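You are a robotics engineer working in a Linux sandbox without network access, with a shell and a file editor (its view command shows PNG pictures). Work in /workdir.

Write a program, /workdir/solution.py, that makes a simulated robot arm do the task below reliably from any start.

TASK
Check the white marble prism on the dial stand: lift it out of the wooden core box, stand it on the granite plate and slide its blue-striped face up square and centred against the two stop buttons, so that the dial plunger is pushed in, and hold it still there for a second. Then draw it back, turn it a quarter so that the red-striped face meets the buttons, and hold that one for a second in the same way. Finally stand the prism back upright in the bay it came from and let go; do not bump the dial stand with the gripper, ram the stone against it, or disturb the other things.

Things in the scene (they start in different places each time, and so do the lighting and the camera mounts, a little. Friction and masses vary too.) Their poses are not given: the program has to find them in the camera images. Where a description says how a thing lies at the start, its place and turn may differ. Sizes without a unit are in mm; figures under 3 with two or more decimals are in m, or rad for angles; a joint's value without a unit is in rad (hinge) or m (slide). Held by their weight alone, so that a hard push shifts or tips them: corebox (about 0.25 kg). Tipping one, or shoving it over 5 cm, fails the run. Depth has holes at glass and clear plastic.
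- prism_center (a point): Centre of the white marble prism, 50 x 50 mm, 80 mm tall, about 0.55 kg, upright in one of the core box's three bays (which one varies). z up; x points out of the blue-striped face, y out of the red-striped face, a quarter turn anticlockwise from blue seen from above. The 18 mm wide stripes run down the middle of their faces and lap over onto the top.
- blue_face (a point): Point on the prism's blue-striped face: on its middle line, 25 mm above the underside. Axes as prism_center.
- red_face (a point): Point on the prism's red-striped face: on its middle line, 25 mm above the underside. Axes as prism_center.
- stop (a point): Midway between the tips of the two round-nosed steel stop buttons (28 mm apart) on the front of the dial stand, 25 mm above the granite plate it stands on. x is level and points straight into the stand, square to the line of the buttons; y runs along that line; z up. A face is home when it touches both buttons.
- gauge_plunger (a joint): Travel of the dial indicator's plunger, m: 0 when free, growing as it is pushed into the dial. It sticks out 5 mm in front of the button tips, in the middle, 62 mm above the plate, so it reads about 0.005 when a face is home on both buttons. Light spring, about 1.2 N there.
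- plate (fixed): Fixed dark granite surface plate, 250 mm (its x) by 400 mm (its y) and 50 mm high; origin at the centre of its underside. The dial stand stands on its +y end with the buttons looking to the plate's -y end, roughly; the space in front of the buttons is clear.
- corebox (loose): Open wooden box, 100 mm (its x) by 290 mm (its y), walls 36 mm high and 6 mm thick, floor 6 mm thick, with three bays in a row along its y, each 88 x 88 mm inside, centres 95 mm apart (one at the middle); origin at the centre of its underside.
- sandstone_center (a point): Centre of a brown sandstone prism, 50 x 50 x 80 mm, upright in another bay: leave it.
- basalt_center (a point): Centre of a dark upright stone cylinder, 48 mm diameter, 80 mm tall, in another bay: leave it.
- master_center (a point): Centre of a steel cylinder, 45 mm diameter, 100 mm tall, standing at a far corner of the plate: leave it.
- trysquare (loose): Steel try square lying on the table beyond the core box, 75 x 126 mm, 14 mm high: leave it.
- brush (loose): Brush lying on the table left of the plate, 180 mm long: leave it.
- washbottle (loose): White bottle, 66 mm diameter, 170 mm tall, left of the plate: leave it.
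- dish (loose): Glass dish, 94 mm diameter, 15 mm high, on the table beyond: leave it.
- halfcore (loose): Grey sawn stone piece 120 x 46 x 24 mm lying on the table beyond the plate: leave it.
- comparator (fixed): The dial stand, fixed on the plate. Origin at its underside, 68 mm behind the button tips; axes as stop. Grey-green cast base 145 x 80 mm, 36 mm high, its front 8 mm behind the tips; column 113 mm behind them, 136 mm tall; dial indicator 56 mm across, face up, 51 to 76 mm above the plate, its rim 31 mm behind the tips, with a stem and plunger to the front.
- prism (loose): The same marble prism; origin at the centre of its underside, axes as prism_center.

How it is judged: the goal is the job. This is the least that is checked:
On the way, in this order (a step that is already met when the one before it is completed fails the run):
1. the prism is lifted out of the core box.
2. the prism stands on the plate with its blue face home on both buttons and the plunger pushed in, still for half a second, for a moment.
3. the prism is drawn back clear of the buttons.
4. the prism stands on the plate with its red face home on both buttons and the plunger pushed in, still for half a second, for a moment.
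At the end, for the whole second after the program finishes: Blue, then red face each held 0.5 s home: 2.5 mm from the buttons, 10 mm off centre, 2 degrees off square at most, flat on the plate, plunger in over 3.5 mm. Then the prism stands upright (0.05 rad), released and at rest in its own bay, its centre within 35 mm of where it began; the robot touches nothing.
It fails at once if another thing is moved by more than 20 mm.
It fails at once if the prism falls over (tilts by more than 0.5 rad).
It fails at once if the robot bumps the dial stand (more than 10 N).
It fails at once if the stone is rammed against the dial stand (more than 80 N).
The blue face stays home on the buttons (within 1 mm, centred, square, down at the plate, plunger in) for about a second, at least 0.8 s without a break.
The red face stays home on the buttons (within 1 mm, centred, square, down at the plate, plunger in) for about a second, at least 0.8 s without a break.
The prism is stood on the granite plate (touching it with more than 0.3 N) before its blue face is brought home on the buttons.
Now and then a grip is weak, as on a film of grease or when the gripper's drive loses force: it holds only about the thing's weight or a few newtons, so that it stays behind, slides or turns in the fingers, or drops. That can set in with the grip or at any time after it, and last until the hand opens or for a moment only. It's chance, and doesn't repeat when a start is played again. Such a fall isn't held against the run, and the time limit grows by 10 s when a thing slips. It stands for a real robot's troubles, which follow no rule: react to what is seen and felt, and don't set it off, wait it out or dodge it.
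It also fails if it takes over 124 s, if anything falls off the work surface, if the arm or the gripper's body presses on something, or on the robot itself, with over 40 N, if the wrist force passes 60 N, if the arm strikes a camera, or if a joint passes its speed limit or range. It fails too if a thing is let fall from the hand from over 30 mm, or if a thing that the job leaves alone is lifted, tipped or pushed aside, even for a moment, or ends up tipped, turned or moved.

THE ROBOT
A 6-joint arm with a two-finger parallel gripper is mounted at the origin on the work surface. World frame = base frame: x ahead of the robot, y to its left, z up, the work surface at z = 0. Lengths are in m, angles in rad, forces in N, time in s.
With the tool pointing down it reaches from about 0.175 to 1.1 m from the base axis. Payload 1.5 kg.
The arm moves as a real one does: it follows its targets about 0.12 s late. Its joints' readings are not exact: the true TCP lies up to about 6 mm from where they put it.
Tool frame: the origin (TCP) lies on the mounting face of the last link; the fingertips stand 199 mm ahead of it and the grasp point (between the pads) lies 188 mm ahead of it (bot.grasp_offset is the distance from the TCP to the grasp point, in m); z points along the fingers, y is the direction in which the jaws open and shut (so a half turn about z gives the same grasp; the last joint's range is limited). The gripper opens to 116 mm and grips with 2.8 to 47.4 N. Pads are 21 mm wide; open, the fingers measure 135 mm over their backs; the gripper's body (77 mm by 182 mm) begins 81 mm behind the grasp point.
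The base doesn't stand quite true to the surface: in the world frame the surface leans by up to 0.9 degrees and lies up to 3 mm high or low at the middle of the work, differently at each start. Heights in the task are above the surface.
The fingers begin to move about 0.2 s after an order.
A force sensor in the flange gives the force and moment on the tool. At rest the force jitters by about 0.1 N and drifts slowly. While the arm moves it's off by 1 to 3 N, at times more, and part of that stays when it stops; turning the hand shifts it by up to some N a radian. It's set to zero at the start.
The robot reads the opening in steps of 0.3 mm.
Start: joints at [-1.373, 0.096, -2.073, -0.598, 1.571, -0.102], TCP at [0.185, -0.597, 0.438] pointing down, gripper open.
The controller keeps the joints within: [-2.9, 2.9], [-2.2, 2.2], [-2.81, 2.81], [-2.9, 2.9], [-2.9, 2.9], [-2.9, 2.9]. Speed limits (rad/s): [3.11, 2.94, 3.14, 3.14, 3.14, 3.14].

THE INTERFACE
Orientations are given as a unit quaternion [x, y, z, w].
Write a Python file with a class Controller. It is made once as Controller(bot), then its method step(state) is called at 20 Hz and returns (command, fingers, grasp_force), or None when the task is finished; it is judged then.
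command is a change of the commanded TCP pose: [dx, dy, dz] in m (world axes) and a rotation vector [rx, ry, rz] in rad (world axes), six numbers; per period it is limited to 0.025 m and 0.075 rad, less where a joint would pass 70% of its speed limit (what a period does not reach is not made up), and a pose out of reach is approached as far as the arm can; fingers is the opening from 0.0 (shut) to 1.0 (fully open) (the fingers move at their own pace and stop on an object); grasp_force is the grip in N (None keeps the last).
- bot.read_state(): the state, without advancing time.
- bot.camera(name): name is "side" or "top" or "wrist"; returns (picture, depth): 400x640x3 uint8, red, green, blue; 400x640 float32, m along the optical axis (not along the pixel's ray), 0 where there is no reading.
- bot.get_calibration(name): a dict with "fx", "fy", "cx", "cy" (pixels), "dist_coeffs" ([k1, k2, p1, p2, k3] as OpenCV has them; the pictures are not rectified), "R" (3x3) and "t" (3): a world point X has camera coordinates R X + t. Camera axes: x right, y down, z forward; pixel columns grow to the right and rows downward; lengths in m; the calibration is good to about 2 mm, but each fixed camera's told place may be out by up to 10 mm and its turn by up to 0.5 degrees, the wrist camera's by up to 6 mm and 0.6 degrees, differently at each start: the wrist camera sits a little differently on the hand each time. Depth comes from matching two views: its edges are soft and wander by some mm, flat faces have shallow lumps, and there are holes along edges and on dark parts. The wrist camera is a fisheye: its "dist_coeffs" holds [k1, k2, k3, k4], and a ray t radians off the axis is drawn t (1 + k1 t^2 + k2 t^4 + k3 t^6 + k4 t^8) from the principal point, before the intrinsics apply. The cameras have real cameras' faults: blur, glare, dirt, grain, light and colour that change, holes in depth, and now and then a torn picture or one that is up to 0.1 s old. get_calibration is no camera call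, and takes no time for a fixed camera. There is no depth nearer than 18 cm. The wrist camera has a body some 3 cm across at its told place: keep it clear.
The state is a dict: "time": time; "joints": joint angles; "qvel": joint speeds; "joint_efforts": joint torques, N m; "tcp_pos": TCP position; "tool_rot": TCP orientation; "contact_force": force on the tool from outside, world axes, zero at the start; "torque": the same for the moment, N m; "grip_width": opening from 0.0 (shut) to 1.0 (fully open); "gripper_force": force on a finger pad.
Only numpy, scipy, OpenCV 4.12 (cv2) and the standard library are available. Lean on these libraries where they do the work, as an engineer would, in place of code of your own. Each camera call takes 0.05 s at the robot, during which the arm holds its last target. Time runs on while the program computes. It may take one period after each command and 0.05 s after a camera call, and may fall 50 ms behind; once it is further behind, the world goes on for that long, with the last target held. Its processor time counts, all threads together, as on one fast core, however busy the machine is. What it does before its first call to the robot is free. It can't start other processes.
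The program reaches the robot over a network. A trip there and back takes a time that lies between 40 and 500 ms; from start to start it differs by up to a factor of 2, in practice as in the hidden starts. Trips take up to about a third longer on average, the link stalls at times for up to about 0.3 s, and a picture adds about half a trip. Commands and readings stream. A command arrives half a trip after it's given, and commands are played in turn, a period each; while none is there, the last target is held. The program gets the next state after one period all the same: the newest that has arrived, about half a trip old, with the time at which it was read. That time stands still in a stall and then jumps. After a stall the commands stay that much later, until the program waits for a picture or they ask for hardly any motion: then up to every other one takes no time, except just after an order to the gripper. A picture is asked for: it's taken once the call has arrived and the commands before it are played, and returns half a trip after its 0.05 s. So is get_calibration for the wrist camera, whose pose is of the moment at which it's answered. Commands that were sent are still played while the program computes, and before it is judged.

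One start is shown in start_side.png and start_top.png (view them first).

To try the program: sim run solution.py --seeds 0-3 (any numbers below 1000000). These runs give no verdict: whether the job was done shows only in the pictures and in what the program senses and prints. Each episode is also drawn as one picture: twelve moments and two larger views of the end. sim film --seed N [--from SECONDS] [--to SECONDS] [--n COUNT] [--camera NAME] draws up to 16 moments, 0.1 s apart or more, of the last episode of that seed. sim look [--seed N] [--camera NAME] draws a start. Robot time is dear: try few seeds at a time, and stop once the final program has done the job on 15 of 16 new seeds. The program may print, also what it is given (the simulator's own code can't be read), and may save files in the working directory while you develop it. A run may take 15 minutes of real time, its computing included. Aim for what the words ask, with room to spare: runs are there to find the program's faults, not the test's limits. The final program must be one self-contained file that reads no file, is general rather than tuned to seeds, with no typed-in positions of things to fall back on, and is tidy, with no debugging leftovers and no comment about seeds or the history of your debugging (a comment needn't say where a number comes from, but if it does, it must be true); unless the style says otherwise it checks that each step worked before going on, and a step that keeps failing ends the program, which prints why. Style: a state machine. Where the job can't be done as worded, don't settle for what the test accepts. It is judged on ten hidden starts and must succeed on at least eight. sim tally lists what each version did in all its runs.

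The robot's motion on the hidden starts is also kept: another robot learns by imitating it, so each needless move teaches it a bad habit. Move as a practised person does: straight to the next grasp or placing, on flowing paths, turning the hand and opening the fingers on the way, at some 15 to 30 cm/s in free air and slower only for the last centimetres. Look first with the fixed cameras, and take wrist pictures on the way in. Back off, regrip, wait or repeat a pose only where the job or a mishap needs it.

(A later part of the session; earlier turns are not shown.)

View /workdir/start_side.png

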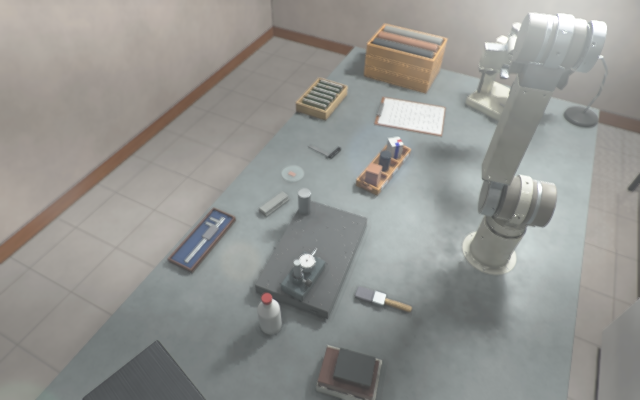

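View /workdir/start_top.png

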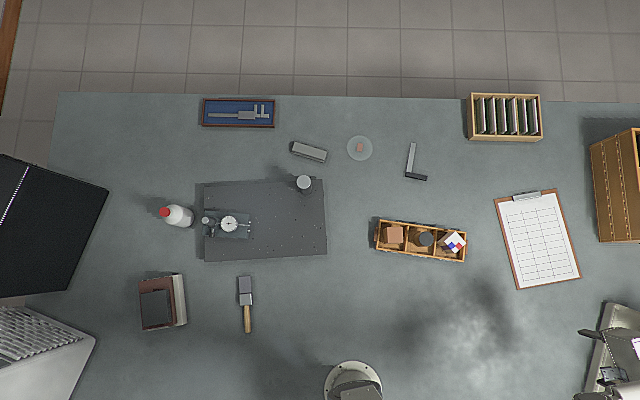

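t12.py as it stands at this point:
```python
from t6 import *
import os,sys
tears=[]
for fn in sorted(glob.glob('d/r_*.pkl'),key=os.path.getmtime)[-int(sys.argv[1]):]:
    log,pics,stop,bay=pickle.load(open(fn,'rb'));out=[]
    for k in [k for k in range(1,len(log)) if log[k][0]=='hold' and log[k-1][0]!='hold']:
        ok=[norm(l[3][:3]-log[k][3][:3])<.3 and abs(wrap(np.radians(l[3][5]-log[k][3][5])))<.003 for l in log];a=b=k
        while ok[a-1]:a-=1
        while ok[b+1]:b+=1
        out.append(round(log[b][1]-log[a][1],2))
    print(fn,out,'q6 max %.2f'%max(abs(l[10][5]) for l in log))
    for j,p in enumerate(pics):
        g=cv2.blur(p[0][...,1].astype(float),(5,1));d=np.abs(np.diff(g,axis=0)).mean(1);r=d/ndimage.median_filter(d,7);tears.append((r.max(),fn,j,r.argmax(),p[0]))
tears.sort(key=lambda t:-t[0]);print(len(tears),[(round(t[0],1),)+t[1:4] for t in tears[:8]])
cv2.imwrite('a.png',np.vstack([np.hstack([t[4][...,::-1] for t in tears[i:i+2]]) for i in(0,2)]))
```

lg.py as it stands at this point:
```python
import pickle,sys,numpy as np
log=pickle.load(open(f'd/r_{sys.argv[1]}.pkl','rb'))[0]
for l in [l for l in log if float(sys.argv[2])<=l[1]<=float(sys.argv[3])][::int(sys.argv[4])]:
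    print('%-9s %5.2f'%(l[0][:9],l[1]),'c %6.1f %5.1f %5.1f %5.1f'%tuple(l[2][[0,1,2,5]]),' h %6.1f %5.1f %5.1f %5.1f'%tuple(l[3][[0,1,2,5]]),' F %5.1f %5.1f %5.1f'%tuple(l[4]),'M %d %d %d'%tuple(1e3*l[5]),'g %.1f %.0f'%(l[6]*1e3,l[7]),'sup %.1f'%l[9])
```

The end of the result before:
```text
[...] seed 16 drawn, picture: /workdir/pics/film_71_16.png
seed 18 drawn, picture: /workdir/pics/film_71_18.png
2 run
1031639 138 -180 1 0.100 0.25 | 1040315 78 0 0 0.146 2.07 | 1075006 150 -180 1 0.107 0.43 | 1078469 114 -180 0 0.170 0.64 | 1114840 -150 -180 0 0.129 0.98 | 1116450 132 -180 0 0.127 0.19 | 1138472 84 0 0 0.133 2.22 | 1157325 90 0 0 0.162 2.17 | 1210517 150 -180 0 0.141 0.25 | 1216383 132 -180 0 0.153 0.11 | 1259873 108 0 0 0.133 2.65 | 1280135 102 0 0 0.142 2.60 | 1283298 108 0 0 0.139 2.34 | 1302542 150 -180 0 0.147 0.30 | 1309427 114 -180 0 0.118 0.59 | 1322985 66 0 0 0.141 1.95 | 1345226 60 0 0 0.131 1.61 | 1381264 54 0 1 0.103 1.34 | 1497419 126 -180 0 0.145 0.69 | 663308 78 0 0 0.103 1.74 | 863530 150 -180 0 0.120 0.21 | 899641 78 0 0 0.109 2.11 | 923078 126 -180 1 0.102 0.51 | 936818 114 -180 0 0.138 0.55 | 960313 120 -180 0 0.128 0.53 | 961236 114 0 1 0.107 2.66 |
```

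```bash
cd /workdir; python3 t12.py 2 | head -2; python3 lg.py 1105025 7 12.9 4 | cut -c1-130; sim film --seed 18 --from 6.8 --to 13 --n 12 --camera wrist
```

```bash
cd /workdir; sed -n '/^# -* the arm/,$p' solution.py
```

```text
d/r_1277503.pkl [1.73, 1.79] q6 max 2.39
d/r_1105025.pkl [1.56] q6 max 2.01
carry_to_  7.01 c -543.3  -3.8 113.4 -16.9  h -585.6  -7.3  32.2 -18.4  F  -0.3  -0.2  -7.2 M -56 -18 8 g 50.0 20 sup -1.8
carry_to_  7.22 c -490.1   4.4 111.8 -15.0  h -582.3  -4.7  77.8 -18.5  F  -0.1  -0.0  -6.0 M -41 37 2 g 50.0 3 sup -0.6
carry_to_  7.42 c -436.8  12.7 110.1 -13.1  h -564.2  -7.9 114.4 -17.7  F  -1.7  -1.1  -5.0 M -94 110 26 g 50.0 3 sup 0.4
carry_to_  7.62 c -383.4  21.0 108.3 -11.3  h -515.8  -1.2 118.2 -16.0  F  -6.7  -0.6  10.3 M -69 1588 -47 g 49.7 20 sup 15.7
carry_to_  7.82 c -330.1  29.2 106.6  -9.4  h -461.6   6.2 116.8 -14.1  F  -3.0  -1.3  11.3 M -176 832 16 g 49.7 20 sup 16.7
recover    8.02 c -310.1  32.3 106.0  -8.7  h -404.9  18.5 109.9 -12.2  F  -0.3  -1.4  -0.7 M -123 9 23 g 49.7 20 sup 4.8
recover    8.73 c -305.0  32.9 105.9  -8.7  h -310.0  33.1 106.3  -8.7  F   0.2  -0.8  -5.7 M 11 -98 24 g 49.7 20 sup -0.3
recover    8.94 c -281.1  35.8 105.5  -8.7  h -310.1  32.9 106.4  -8.7  F   0.1  -1.0  -5.8 M 10 -90 31 g 49.7 20 sup -0.3
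recover    9.14 c -255.2  38.8 105.2  -8.7  h -309.2  32.7 106.5  -8.9  F  -0.4  -1.0  -5.7 M 21 -43 43 g 49.7 20 sup -0.3
recover    9.34 c -229.4  41.9 104.8  -8.7  h -291.6  32.9 107.2  -8.9  F  -0.5  -1.4  -5.7 M -28 -3 43 g 49.7 20 sup -0.3
recover    9.53 c -203.8  43.4 104.4  -8.8  h -265.0  37.4 106.1  -8.7  F  -0.2  -0.3  -5.9 M 31 -175 41 g 49.7 20 sup -0.5
recover    9.74 c -178.9  36.6 103.9  -8.8  h -237.9  40.1 106.1  -8.7  F  -0.3  -0.9  -5.7 M 20 -209 45 g 49.7 20 sup -0.3
recover    9.94 c -154.2  28.5 103.4  -8.8  h -212.2  41.7 106.6  -8.7  F  -0.2  -1.1  -5.3 M 16 -251 48 g 49.7 20 sup 0.2
recover   10.13 c -129.5  20.4 102.9  -8.8  h -187.9  43.3 105.0  -8.7  F  -0.3  -0.7  -5.3 M 80 -308 42 g 49.7 20 sup 0.2
recover   10.34 c -104.8  12.3 102.4  -8.8  h -162.3  34.6 104.8  -8.7  F  -0.3  -0.7  -5.6 M 5 -337 42 g 49.7 20 sup -0.2
recover   10.53 c  -80.1   4.2 101.9  -8.8  h -139.0  25.6 104.1  -8.7  F  -0.4  -0.8  -5.4 M 30 -383 42 g 49.7 20 sup -0.0
recover   10.74 c  -58.2  -3.0  98.5  -8.8  h -113.6  15.4 103.4  -8.8  F  -0.5  -0.8  -5.3 M -11 -437 58 g 49.7 20 sup 0.1
recover   10.94 c  -54.5  -4.0  81.4  -8.8  h  -89.0   7.1 102.7  -8.8  F  -0.7  -1.2  -5.4 M -3 -485 55 g 49.7 20 sup -0.0
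recover   11.14 c  -54.6  -4.0  75.9  -8.8  h  -64.8  -1.3 101.9  -8.8  F  -0.6  -1.3  -5.1 M 7 -547 61 g 49.7 20 sup 0.3
recover   11.34 c  -54.6  -4.0  75.6  -8.8  h  -53.9  -4.3  88.6  -8.7  F   0.3  -1.2  -4.4 M -27 -653 59 g 49.7 20 sup 1.0
recover   11.54 c  -54.6  -4.0  75.1  -8.8  h  -53.1  -8.4  80.7  -8.9  F   0.3   0.0   3.4 M 433 -203 -16 g 49.7 20 sup 8.8
recover   11.74 c  -54.6  -4.0  75.0  -8.8  h  -53.0  -8.9  80.8  -8.9  F  -0.2   2.4  10.5 M 1208 196 -127 g 49.7 20 sup 15.9
recover   11.94 c  -54.6  -4.0  75.0  -8.8  h  -53.0  -9.0  80.8  -8.9  F  -0.5   2.2  10.0 M 1112 207 -112 g 49.7 20 sup 15.3
recover   12.14 c  -54.6  -4.0  75.0  -8.8  h  -52.9  -9.4  80.7  -8.9  F  -0.2   2.8  13.7 M 1347 319 -148 g 49.7 20 sup 19.0
recover   12.33 c  -54.5  -4.0  79.4  -8.8  h  -53.6  -7.1  78.2  -8.9  F  -0.5  -0.6   0.5 M 51 -174 43 g 64.8 0 sup 5.9
recover   12.54 c  -54.3  -4.5 114.8  -8.8  h  -54.2  -5.0  76.4  -8.8  F  -0.2  -0.7   0.8 M 48 -168 38 g 67.0 0 sup 6.2
recover   12.74 c  -54.0  -4.8 145.2  -8.9  h  -54.2  -4.6  76.1  -8.8  F  -0.1  -0.9   0.4 M 23 -174 42 g 67.0 0 sup 5.9
picture: /workdir/pics/part_1_18.png
```

```text
# ---------------------------------------------------------------- the arm

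class Arm:
    """Senses and basic moves. The moves are generators that yield one hand target per period."""

    def __init__(self, bot):
        self.bot = bot
        self.tcp_to_hand = frame(bot.grasp_offset * UP, (np.pi, 0, 0))
        self.opening = FULL_OPENING
        self.sent = deque(maxlen=30)
        self.wrenches = deque(maxlen=3)
        self.lags = deque([8], maxlen=9)
        self.state = self.hand = self.lens = self.mount = None

    def sense(self, state):
        before, self.state = self.hand, state
        self.hand = frame(state["tcp_pos"], Rotation.from_quat(state["tool_rot"]).as_rotvec()) @ self.tcp_to_hand
        self.wrenches.append(np.r_[state["contact_force"], state["torque"]])
        if before is None:
            self.sent.append(to_target(self.hand))
        elif norm(self.hand[:3, 3] - before[:3, 3]) > 0.004:
            self.lags.append(1 + np.argmin(norm(np.array(self.sent)[::-1, :3] - self.hand[:3, 3], axis=1)))

    def command(self, target):
        old, new = (to_hand(each) @ inv(self.tcp_to_hand) for each in (self.target, target))
        self.sent.append(target)
        turn = Rotation.from_matrix(new[:3, :3] @ old[:3, :3].T).as_rotvec()
        return np.r_[new[:3, 3] - old[:3, 3], turn], self.opening / FULL_OPENING, GRIP_FORCE

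    @property
    def target(self):
        return self.sent[-1]

    @property
    def lag(self):
        """Periods from a command to the reading that shows it."""
        return int(np.median(self.lags))

    @property
    def wrench(self):
        return np.mean(self.wrenches, axis=0)

    @property
    def width(self):
        return self.state["grip_width"] * FULL_OPENING

    @property
    def on_stone(self):
        """Whether the jaws are shut on two faces of the prism."""
        return self.opening == 0 and abs(self.width - 2 * STONE_HALF) < 0.003

    def move(self, *legs):
        yield from flowing_path(self.target, legs)

    def wait(self, periods, until=lambda: False):
        """Hold the target until the condition is met, for at most so many periods."""
        for _ in range(periods):
            if until():
                return True
            yield self.target
        return until()

    def brake(self):
        step = self.target - self.sent[max(len(self.sent) - 2, 0)]
        for share in (0.75, 0.5, 0.25):
            yield self.target + share * step

    def open(self, opening):
        self.opening = opening
        if not (yield from self.wait(50, lambda: self.width > 2 * STONE_HALF + 0.004)):
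            raise Mishap("the fingers do not open")

    def picture(self):
        picture, depth = self.bot.camera("wrist")
        self.sense(self.bot.read_state())
        return View(picture, depth, self.lens, self.hand @ self.mount, self.hand)

    def look(self, measure, settle=4):
        """Measure something in a wrist picture; a bad picture is taken again once."""
        yield from self.wait(settle)
        try:
            return measure(self.picture())
        except Mishap:
            return measure(self.picture())

    def calibrate_camera(self):
        """Find how the wrist camera really sits on the hand, from where it sees the open fingers."""
        self.lens = self.bot.get_calibration("wrist")
        self.sense(self.bot.read_state())
        self.mount = inv(self.hand) @ camera_pose(self.lens)
        view = self.picture()
        self.mount = inv(locate_fingers(view)) @ view.pose


# ---------------------------------------------------------------- the job

class Controller:
    """State machine. A state is a generator that yields hand targets and returns the next state.

    blue face:  survey, approach, grasp, carry_to_stand, set_down, slide_home, seat, hold
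    red face:   draw_back, regrip, grasp, (line_up,) slide_home, seat, hold
    return:     carry_to_bay, let_go
    A Mishap in any state leads to recover.
    """

    def __init__(self, bot):
        self.bot, self.arm = bot, Arm(bot)
        self.goal = BLUE
        self.mishaps = {BLUE: 0, RED: 0, BAY: 0}
        self.table = self.stop = self.bay = self.master = self.box_yaw = None
        self.stop_measured = False
        self.stone = None  # where the prism last stood
        self.held = None  # its pose in the hand
        self.tare = np.zeros(6)  # the wrench with nothing but the hand on the sensor
        self.weight, self.friction = 5.4, 0.35  # both are measured on the way
        self.running = self.survey()

    def step(self, state):
        self.arm.sense(state)
        while self.running:
            try:
                return self.arm.command(next(self.running))
            except StopIteration as ended:
                self.running = ended.value() if ended.value else None
            except Mishap as mishap:
                self.mishaps[self.goal] += 1
                if self.mishaps[self.goal] > MAX_MISHAPS:
                    print(f"Giving up, the {self.goal} keeps failing: {mishap}.")
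                    self.running = None
                else:
                    print(f"{state['time']:.1f} s, {self.goal}: {mishap}; recovering.")
                    self.running = self.survey() if self.stone is None else self.recover()
        return None

    # ------------------------------------------------------------ states

    def survey(self):
        """Find the things with the top camera."""
        scene = survey_scene(self.fixed_view("top"))
        self.arm.calibrate_camera()
        self.stone, self.stop, self.master, self.box_yaw = scene
        self.table = self.stone @ frame(-BOX_FLOOR * UP)
        yield self.arm.target
        return self.approach

    def approach(self):
        """Come over the prism, measure it, and bring the fingers down beside it."""
        arm = self.arm
        self.held = self.choose_grasp()
        arm.opening = NARROW
        hover = raised(self.holding(self.stone), HOVER)
        yield from arm.move((hover, FAST))
        stone = yield from arm.look(lambda view: locate_standing(view, self.stone, self.table))
        if self.bay is None:
            # The prism, seen by both cameras, shows how far off the top camera is.
            shift = frame(stone[:3, 3] - self.stone[:3, 3])
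            self.table, self.stop, self.bay = shift @ self.table, shift @ self.stop, stone
        self.stone = stone
        grasp = self.holding(stone)
        yield from arm.move((raised(grasp, 0.055), MEDIUM), (raised(grasp, 0.008), MEDIUM), (grasp, SLOW))
        return self.grasp

    def grasp(self):
        """Shut the fingers on the prism."""
        arm = self.arm
        arm.opening = 0.0
        for _ in range(50):
            if arm.width > 2 * STONE_HALF + 0.010:
                self.tare = arm.wrench
            if arm.width < 2 * STONE_HALF + 0.003:
                break
            yield arm.target
        if not (yield from arm.wait(10, lambda: arm.on_stone and arm.state["gripper_force"] > 0.6 * GRIP_FORCE)):
            raise Mishap("the fingers got no firm grip on the prism")
        if self.goal == BAY:
            return self.carry_to_bay
        offset = inv(self.facing(REGRIP_GAP)) @ self.stone
        if not self.stop_measured or norm(offset[:3, 3]) > 0.06:
            return self.carry_to_stand
        if not self.frees_face():
            return self.draw_back
        lined_up = abs(yaw_of(offset)) < 0.05 and abs(apply(inv(self.stop), self.stone[:3, 3])[1]) < 0.005
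        return self.slide_home if lined_up else self.line_up

    def carry_to_stand(self):
        """Lift the prism out, carry it to the stand, and measure the stand and the grip there."""
        arm = self.arm
        viewpoint = self.viewpoint(to_hand(arm.target))
        yield from self.carry(viewpoint)
        view = yield from arm.look(self.check_grip, settle=5)
        self.weight = np.clip(self.tare[2] - arm.wrench[2], 4.4, 6.6)
        for _ in range(3):
            try:
                self.stop, self.stop_measured = locate_stop(view, self.stop), True
                return self.set_down if self.frees_face() else self.draw_back
            except Mishap:
                # Glare on the dial goes with the camera's place.
                swing = 0.5 if yaw_of(inv(self.stop) @ viewpoint) < 0 else -0.5
                viewpoint = viewpoint @ turned(swing)
                yield from arm.move((viewpoint, MEDIUM))
                view = yield from arm.look(self.check_grip)
        raise Mishap("the dial stand cannot be measured")

    def line_up(self):
        """Lift the prism just off the plate and turn its face to the buttons."""
        yield from self.stand_on(self.facing(LAND_GAP), *self.room_to_turn(),
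                                 (raised(self.holding(self.facing(TURN_GAP)), SKIM), MEDIUM))
        return self.slide_home

    def set_down(self):
        """Stand the prism on the plate, its face to the buttons."""
        yield from self.stand_on(self.facing(LAND_GAP), (raised(self.holding(self.facing(TURN_GAP)), 0.018), MEDIUM))
        return self.slide_home

    def slide_home(self):
        """Slide the prism along the plate to just short of the buttons."""
        arm = self.arm
        start = inv(self.stop) @ to_hand(arm.target)
        near = inv(self.stop) @ self.holding(self.facing(min(CREEP_GAP, self.gap())))
        near[2, 3] = start[2, 3] = (inv(self.stop) @ arm.hand)[2, 3] - PRELOAD
        sink, drags = 0.0, [self.friction]
        for target in flowing_path(arm.target, [(self.stop @ start, SLOW / 2), (self.stop @ near, SLOW)]):
            push, support, _ = self.feel()
            sink += sinking(support)
            if self.gap() > 0.006 and support > 3 and push > 0.5:
                drags.append(push / support)
            yield target - np.r_[sink * UP, 0, 0, 0]
        self.friction = np.clip(np.median(drags), 0.25, 0.7)
        return self.seat

    def seat(self):
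        """Ease the prism on, by feel, until it bears on both buttons and on the plate."""
        arm, ahead = self.arm, self.stop[:3, 0]
        yaw, seated = arm.target[5], 0
        for _ in range(160):
            push, support, off_centre = self.feel()
            push -= self.friction * support
            pressed = push > (2.5 if seated else 3.5) and (self.gap() < 0.003 or push > 9)
            stands = support > (1.0 if seated else 2.0)
            square = abs(off_centre) < (0.011 if seated else 0.008)
            if self.gap() < -0.004:
                raise Mishap("the prism slides in the fingers")
            if abs(arm.target[5] - yaw) > 0.06:
                break
            seated = seated + 1 if pressed and stands and square else 0
            if seated > arm.lag:
                return self.hold
            step = np.zeros(6)
            if not seated:
                step[2] = -sinking(support)
                if not pressed:
                    left = self.gap() - (arm.target - arm.sent[-arm.lag])[:3] @ ahead - CREEP_GAP
                    step[:3] += np.clip(5 * left, 0.8 * CREEP, SLOW / 3) * PERIOD * ahead
                elif not square:
                    step[5] = 0.012 * PERIOD * np.sign(off_centre)
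            yield arm.target + step
        raise Mishap("the face does not settle on both buttons")

    def hold(self):
        """Keep the face home for a second, checking by force and by sight that it is."""
        arm = self.arm
        until = arm.state["time"] + 1.0 - arm.lag * PERIOD
        travel = None
        if self.camera_faces_stand():
            travel = read_dial(arm.picture(), self.stop)
        else:
            yield from arm.look(self.check_grip, settle=0)
        if abs(self.gap()) > 0.005 or (travel is not None and not 0.0043 < travel < 0.0061):
            raise Mishap("the face is not home")
        yield from arm.wait(60, lambda: arm.state["time"] >= until or self.feel()[0] < 2.5)
        if self.feel()[0] < 2.5:
            raise Mishap("the face did not stay on the buttons")
        print(f"The {self.goal} was held home" + (f"; the dial read {1000 * travel:.1f} mm." if travel else "."))
        self.stone = arm.hand @ self.held
        self.goal = RED if self.goal == BLUE else BAY
        return self.draw_back if self.goal == RED else self.carry_to_bay

    def draw_back(self):
        """Draw the prism back; give it its turn now if the wrist has the range, else after the regrip."""
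        spot = self.facing(REGRIP_GAP)
        hand = self.holding(spot)
        if not wrist_reaches(hand) or abs(to_target(hand)[5] - self.arm.target[5]) > np.pi:
            spot = spot @ turned(yaw_of(inv(spot) @ self.stone))
        yield from self.stand_on(spot, *self.room_to_turn())
        return self.regrip

    def regrip(self):
        """Let go of the standing prism and take it afresh; where there is room, by the faces now needed."""
        arm = self.arm
        arm.opening = WIDE if self.at_regrip_spot() and not self.frees_face() else NARROW
        model, spread = close_edges(-yaw_of(self.held)), (0.004, 0.004, 0.002, 0, 0, 0.1)
        self.stone = yield from arm.look(lambda view: locate_stone(view, self.stone, model, spread), settle=6)
        yield from arm.open(arm.opening)
        centred = self.holding(self.stone)
        legs = [(centred, MEDIUM)] if norm((centred - arm.hand)[:2, 3]) > 0.003 else []
        if arm.opening == WIDE and self.at_regrip_spot():
            self.held = self.choose_grasp()
        yield from arm.move(*legs, (self.holding(self.stone), MEDIUM))
        return self.grasp

    def carry_to_bay(self):
        """Carry the prism back and stand it in its bay, the jaws across the box."""
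        arm = self.arm
        turn = self.box_yaw - yaw_of(self.holding(self.bay))
        places = [self.bay @ turned(turn + half) for half in (0, np.pi)]
        place = min((place for place in places if wrist_reaches(self.holding(place))),
                    key=lambda place: abs(to_target(self.holding(place))[5] - arm.target[5]))
        yield from self.carry(raised(self.holding(place), CARRY_HEIGHT - BOX_FLOOR),
                              (raised(self.holding(place), 0.06), FAST))
        yield from arm.look(self.check_grip, settle=1)
        yield from self.stand_on(place, (raised(self.holding(place), 0.04), MEDIUM))
        return self.let_go

    def let_go(self):
        """Release the prism, rise clear, and see that it stands in its bay."""
        arm = self.arm
        yield from arm.open(NARROW)
        yield from self.rise()
        self.stone = yield from arm.look(lambda view: locate_standing(view, self.stone, self.table))
        if not self.in_bay():
            raise Mishap("the prism does not stand properly in its bay")
        print(f"Done: the prism is back, {1000 * norm((self.stone - self.bay)[:3, 3]):.1f} mm from where it began.")

    def recover(self):
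        """Stand the prism down and grip it afresh if it is still between the fingers; else find it again."""
        arm = self.arm
        yield from arm.brake()
        if self.mishaps[self.goal] > 2:
            self.stop_measured = False
        if arm.on_stone:
            try:
                seen = yield from arm.look(lambda view: locate_held(view, self.held), settle=2)
                self.stone = arm.hand @ seen
                if self.support() < 0.5 * self.weight or lean_of(self.stone) > 0.1:
                    yield from self.put_down(seen)
                self.stone = self.upright(self.stone)
                return self.let_go if self.goal == BAY and self.in_bay() else self.regrip
            except Mishap:
                if arm.on_stone and self.support() < 0.5 * self.weight:
                    raise
        yield from arm.open(max(NARROW, arm.opening))
        yield from self.rise()
        self.stone = yield from self.find_stone()
        return self.let_go if self.goal == BAY and self.in_bay() else self.approach

    # ------------------------------------------------------------ shared moves

    def carry(self, end, *legs):
        """Take the prism up from where it stands and over everything to the hand pose `end`."""
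        start = to_hand(self.arm.target)
        height = apply(inv(self.table), (start @ self.held)[:3, 3])[2]
        if norm(start[:2, 3] - self.stop[:2, 3]) < STONE_HALF + LAND_GAP:
            back = -self.stop[:3, 0]
            first = frame(0.018 * back + 0.004 * UP) @ start
            top = frame(0.08 * back + (CARRY_HEIGHT - height) * UP) @ start
        else:
            first, top = raised(start, 0.03), raised(start, max(CARRY_HEIGHT - height, 0.03))
        over = [top, *detour(top, end, self.master), end]
        weightless = 0
        for target in flowing_path(self.arm.target, [(first, MEDIUM), *((hand, FAST) for hand in over), *legs]):
            self.watch_grip()
            lifted = self.arm.hand[2, 3] > start[2, 3] + 0.008
            weightless = weightless + 1 if lifted and self.support() > 0.7 * self.weight else 0
            if weightless > 7:
                raise Mishap("the prism did not come along")
            yield target

    def stand_on(self, place, *legs):
        """Go along the legs to just over `place`, then lower the prism until the surface bears it."""
        arm, hand = self.arm, self.holding(place)
        path = flowing_path(arm.target, [*legs, (raised(hand, SKIM), MEDIUM), (raised(hand, 0.0005), SLOW)])
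        creep = path[-1] - np.outer(np.arange(0, 0.010, CREEP * PERIOD), np.r_[UP, 0, 0, 0])
        hanging, borne = [], 0
        for tick, target in enumerate(np.concatenate([path, creep])):
            self.watch_grip()
            offset, support = inv(hand) @ arm.hand, self.support()
            aligned, high = abs(yaw_of(offset)) < 0.05, offset[2, 3] > 0.005
            if tick > len(path) - 4 and not high and support > 3.0:
                break
            borne = borne + 1 if high and support > 3.5 else 0
            if high and (borne > 5 or support > 14):
                raise Mishap("the prism has slid down in the fingers")
            if aligned and support < 2.0:
                hanging.append(arm.wrench)
            yield target
        else:
            raise Mishap("the prism does not touch down")
        if not hanging:
            raise Mishap("the prism did not hang in the fingers")
        # The sensor's zero shifts as the hand turns, so it is taken afresh just before the touch.
        self.tare = np.median(hanging[-14:], axis=0) + np.r_[self.weight * UP, 0, 0, 0]
        # Take back what was commanded while the news of the touch was on its way.
        yield np.r_[arm.target[:2], arm.hand[2, 3] - PRELOAD, arm.target[3:]]
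        self.stone = place.copy()
        self.stone[:3, 3] = (arm.hand @ self.held)[:3, 3]

    def put_down(self, seen):
        """Stand the prism, held as `seen`, in its bay if it is over it, else on the plate."""
        spot = self.stop @ frame((-STONE_HALF - REGRIP_GAP, 0, 0))
        if norm(self.arm.hand[:2, 3] - self.bay[:2, 3]) < 0.03:
            spot = self.bay
        spot = spot @ turned(yaw_of(inv(spot) @ self.arm.hand @ self.held))
        square, self.held = turned(yaw_of(self.held), -GRASP_HEIGHT * UP), seen
        start = to_hand(self.arm.target)
        above = raised(self.holding(spot), max(self.stone[2, 3] - spot[2, 3], SKIM))
        try:
            yield from self.stand_on(spot, *((hand, MEDIUM) for hand in [*detour(start, above, self.master), above]))
        finally:
            self.held = square

    def rise(self):
        """Take the open fingers straight up, clear of the prism's top."""
        hand = to_hand(self.arm.target)
        height = self.stone[2, 3] + GRASP_HEIGHT + HOVER - hand[2, 3]
        if height > 0:
            yield from self.arm.move((raised(hand, height), FAST))

    def find_stone(self):
        """Look for the prism with each camera in turn, and failing that from higher up."""
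        for name in ("wrist", "top", "side"):
            try:
                return search_stone(self.arm.picture() if name == "wrist" else self.fixed_view(name))
            except Mishap:
                continue
        yield from self.arm.move((raised(to_hand(self.arm.target), 0.32 - self.arm.target[2]), FAST))
        return (yield from self.arm.look(search_stone))

    def fixed_view(self, name):
        calibration = self.bot.get_calibration(name)
        return View(*self.bot.camera(name), calibration, camera_pose(calibration))

    # ------------------------------------------------------------ planning

    def facing(self, gap):
        """The prism's pose on the plate with the face now due at `gap` from the buttons."""
        return self.stop @ turned(-FACE_YAW[self.goal], (-STONE_HALF - gap, 0, 0))

    def holding(self, stone):
        """The hand pose that gives the held prism this pose."""
        return stone @ inv(self.held)

    def viewpoint(self, hand):
        """The pose before the stand, coming from `hand`, from which the wrist camera sees the dial."""
        spot = self.stop @ frame((-STONE_HALF - LOOK_GAP, 0, GRASP_HEIGHT + 0.05))
        if (inv(self.stop) @ self.holding(self.facing(0)))[0, 0] > 0:
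            return spot
        # The camera will end up on the far side of the hand, so it looks sideways in passing.
        return spot @ turned(np.clip(to_target(hand)[5] - to_target(spot)[5], -1.6, -1.4))

    def upright(self, stone):
        """The pose in which the prism settles when it is let go."""
        local = inv(self.stop) @ stone
        return self.stop @ turned(yaw_of(local), local[:3, 3])

    def room_to_turn(self):
        """Legs that take the held prism just off the plate and far enough from the stand to turn it."""
        back = -max(TURN_GAP - self.gap(), 0.0) * self.stop[:3, 0]
        hand = to_hand(np.r_[self.arm.target[:2], self.arm.hand[2, 3], self.arm.target[3:]])
        return [(frame(0.3 * back + 0.004 * UP) @ hand, MEDIUM), (frame(back + SKIM * UP) @ hand, MEDIUM)]

    def choose_grasp(self):
        """The prism's pose in the hand: room for the hand, the due face free, the least turning."""
        options = []
        for yaw in np.arange(4) * np.pi / 2:
            self.held = inv(turned(yaw, GRASP_HEIGHT * UP))
            poses, cost = [self.holding(self.stone)], 0.0
            if not self.frees_face():
                cost = 20.0
            elif self.goal != BAY:
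                poses += [] if self.stop_measured else [self.viewpoint(poses[0])]
                poses += [self.holding(self.facing(0))]
                cost = 0.0 if yaw == FACE_YAW[self.goal] else 0.8  # worth some turning to see the dial
            if self.has_room(poses[0]) and all(map(wrist_reaches, poses)):
                turning = abs(np.diff([self.arm.target[5]] + [to_target(pose)[5] for pose in poses])).sum()
                options.append((turning + cost, self.held))
        if not options:
            raise Mishap("no grasp of the prism can be reached")
        return min(options, key=lambda option: option[0])[1]

    # ------------------------------------------------------------ checks

    def gap(self):
        """Distance from the held prism's nearest face to the buttons."""
        return -apply(inv(self.stop) @ self.arm.hand @ self.held, 0.025 * UP)[0] - STONE_HALF

    def has_room(self, hand):
        """Whether at this pose the open fingers clear the stand, and the gripper's body the master cylinder."""
        if self.master is not None:
            master = apply(inv(hand), self.master)
            if master[2] > 0.06 and norm(np.maximum(abs(master[:2]) - BODY_HALF, 0)) < 0.035:
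                return False
        fingers = apply(inv(self.stop) @ hand, [(0, side * (NARROW / 2 + 0.005), 0) for side in (-1, 1)])
        return all(np.hypot(x + 0.005, y) > 0.022 and (x < -0.006 or abs(y) > 0.06) for x, y, _ in fingers)

    def frees_face(self):
        """Whether the grasp leaves the face that is due uncovered."""
        return self.goal == BAY or abs(np.cos(yaw_of(self.held) + FACE_YAW[self.goal])) > 0.7

    def at_regrip_spot(self):
        """Whether the prism stands where the wide open hand can turn round it."""
        return norm(apply(inv(self.stop), self.stone[:3, 3]) + (STONE_HALF + REGRIP_GAP + 0.01, 0, 0)) < 0.018

    def in_bay(self):
        offset = self.stone[:3, 3] - self.bay[:3, 3]
        return norm(offset[:2]) < 0.02 and abs(offset[2]) < 0.008

    def camera_faces_stand(self):
        return (inv(self.stop) @ self.arm.hand)[0, 0] > 0

    def support(self):
        """Force with which the surface bears the held prism."""
        return self.arm.wrench[2] - self.tare[2] + self.weight

    def feel(self):
        """At the stand: the push towards it, the plate's support, and how far off the face's middle the push acts."""
        self.watch_grip()
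        force, moment = (self.arm.wrench - self.tare).reshape(2, 3) @ self.stop[:3, :3]
        if norm(force) > 40:
            raise Mishap("the prism is blocked")
        return -force[0], max(self.support(), 0.0), (moment[2] - STONE_HALF * force[1]) / max(-force[0], 3.0)

    def watch_grip(self):
        if not self.arm.on_stone:
            raise Mishap("the prism slipped out of the fingers")

    def check_grip(self, view):
        """See how the prism sits in the fingers: a slide is allowed for, a turn is a mishap."""
        seen = locate_held(view, self.held)
        top = apply(seen, STONE_HEIGHT * UP)
        if lean_of(seen) > (0.08 if self.goal == BAY else 0.03) or abs(top[0]) > 0.010 or top[2] < 0.012:
            raise Mishap("the prism has shifted in the fingers")
        self.held[[0, 2], 3] = top[0], top[2] - STONE_HEIGHT
        return view
```

View /workdir/pics/part_1_18.png

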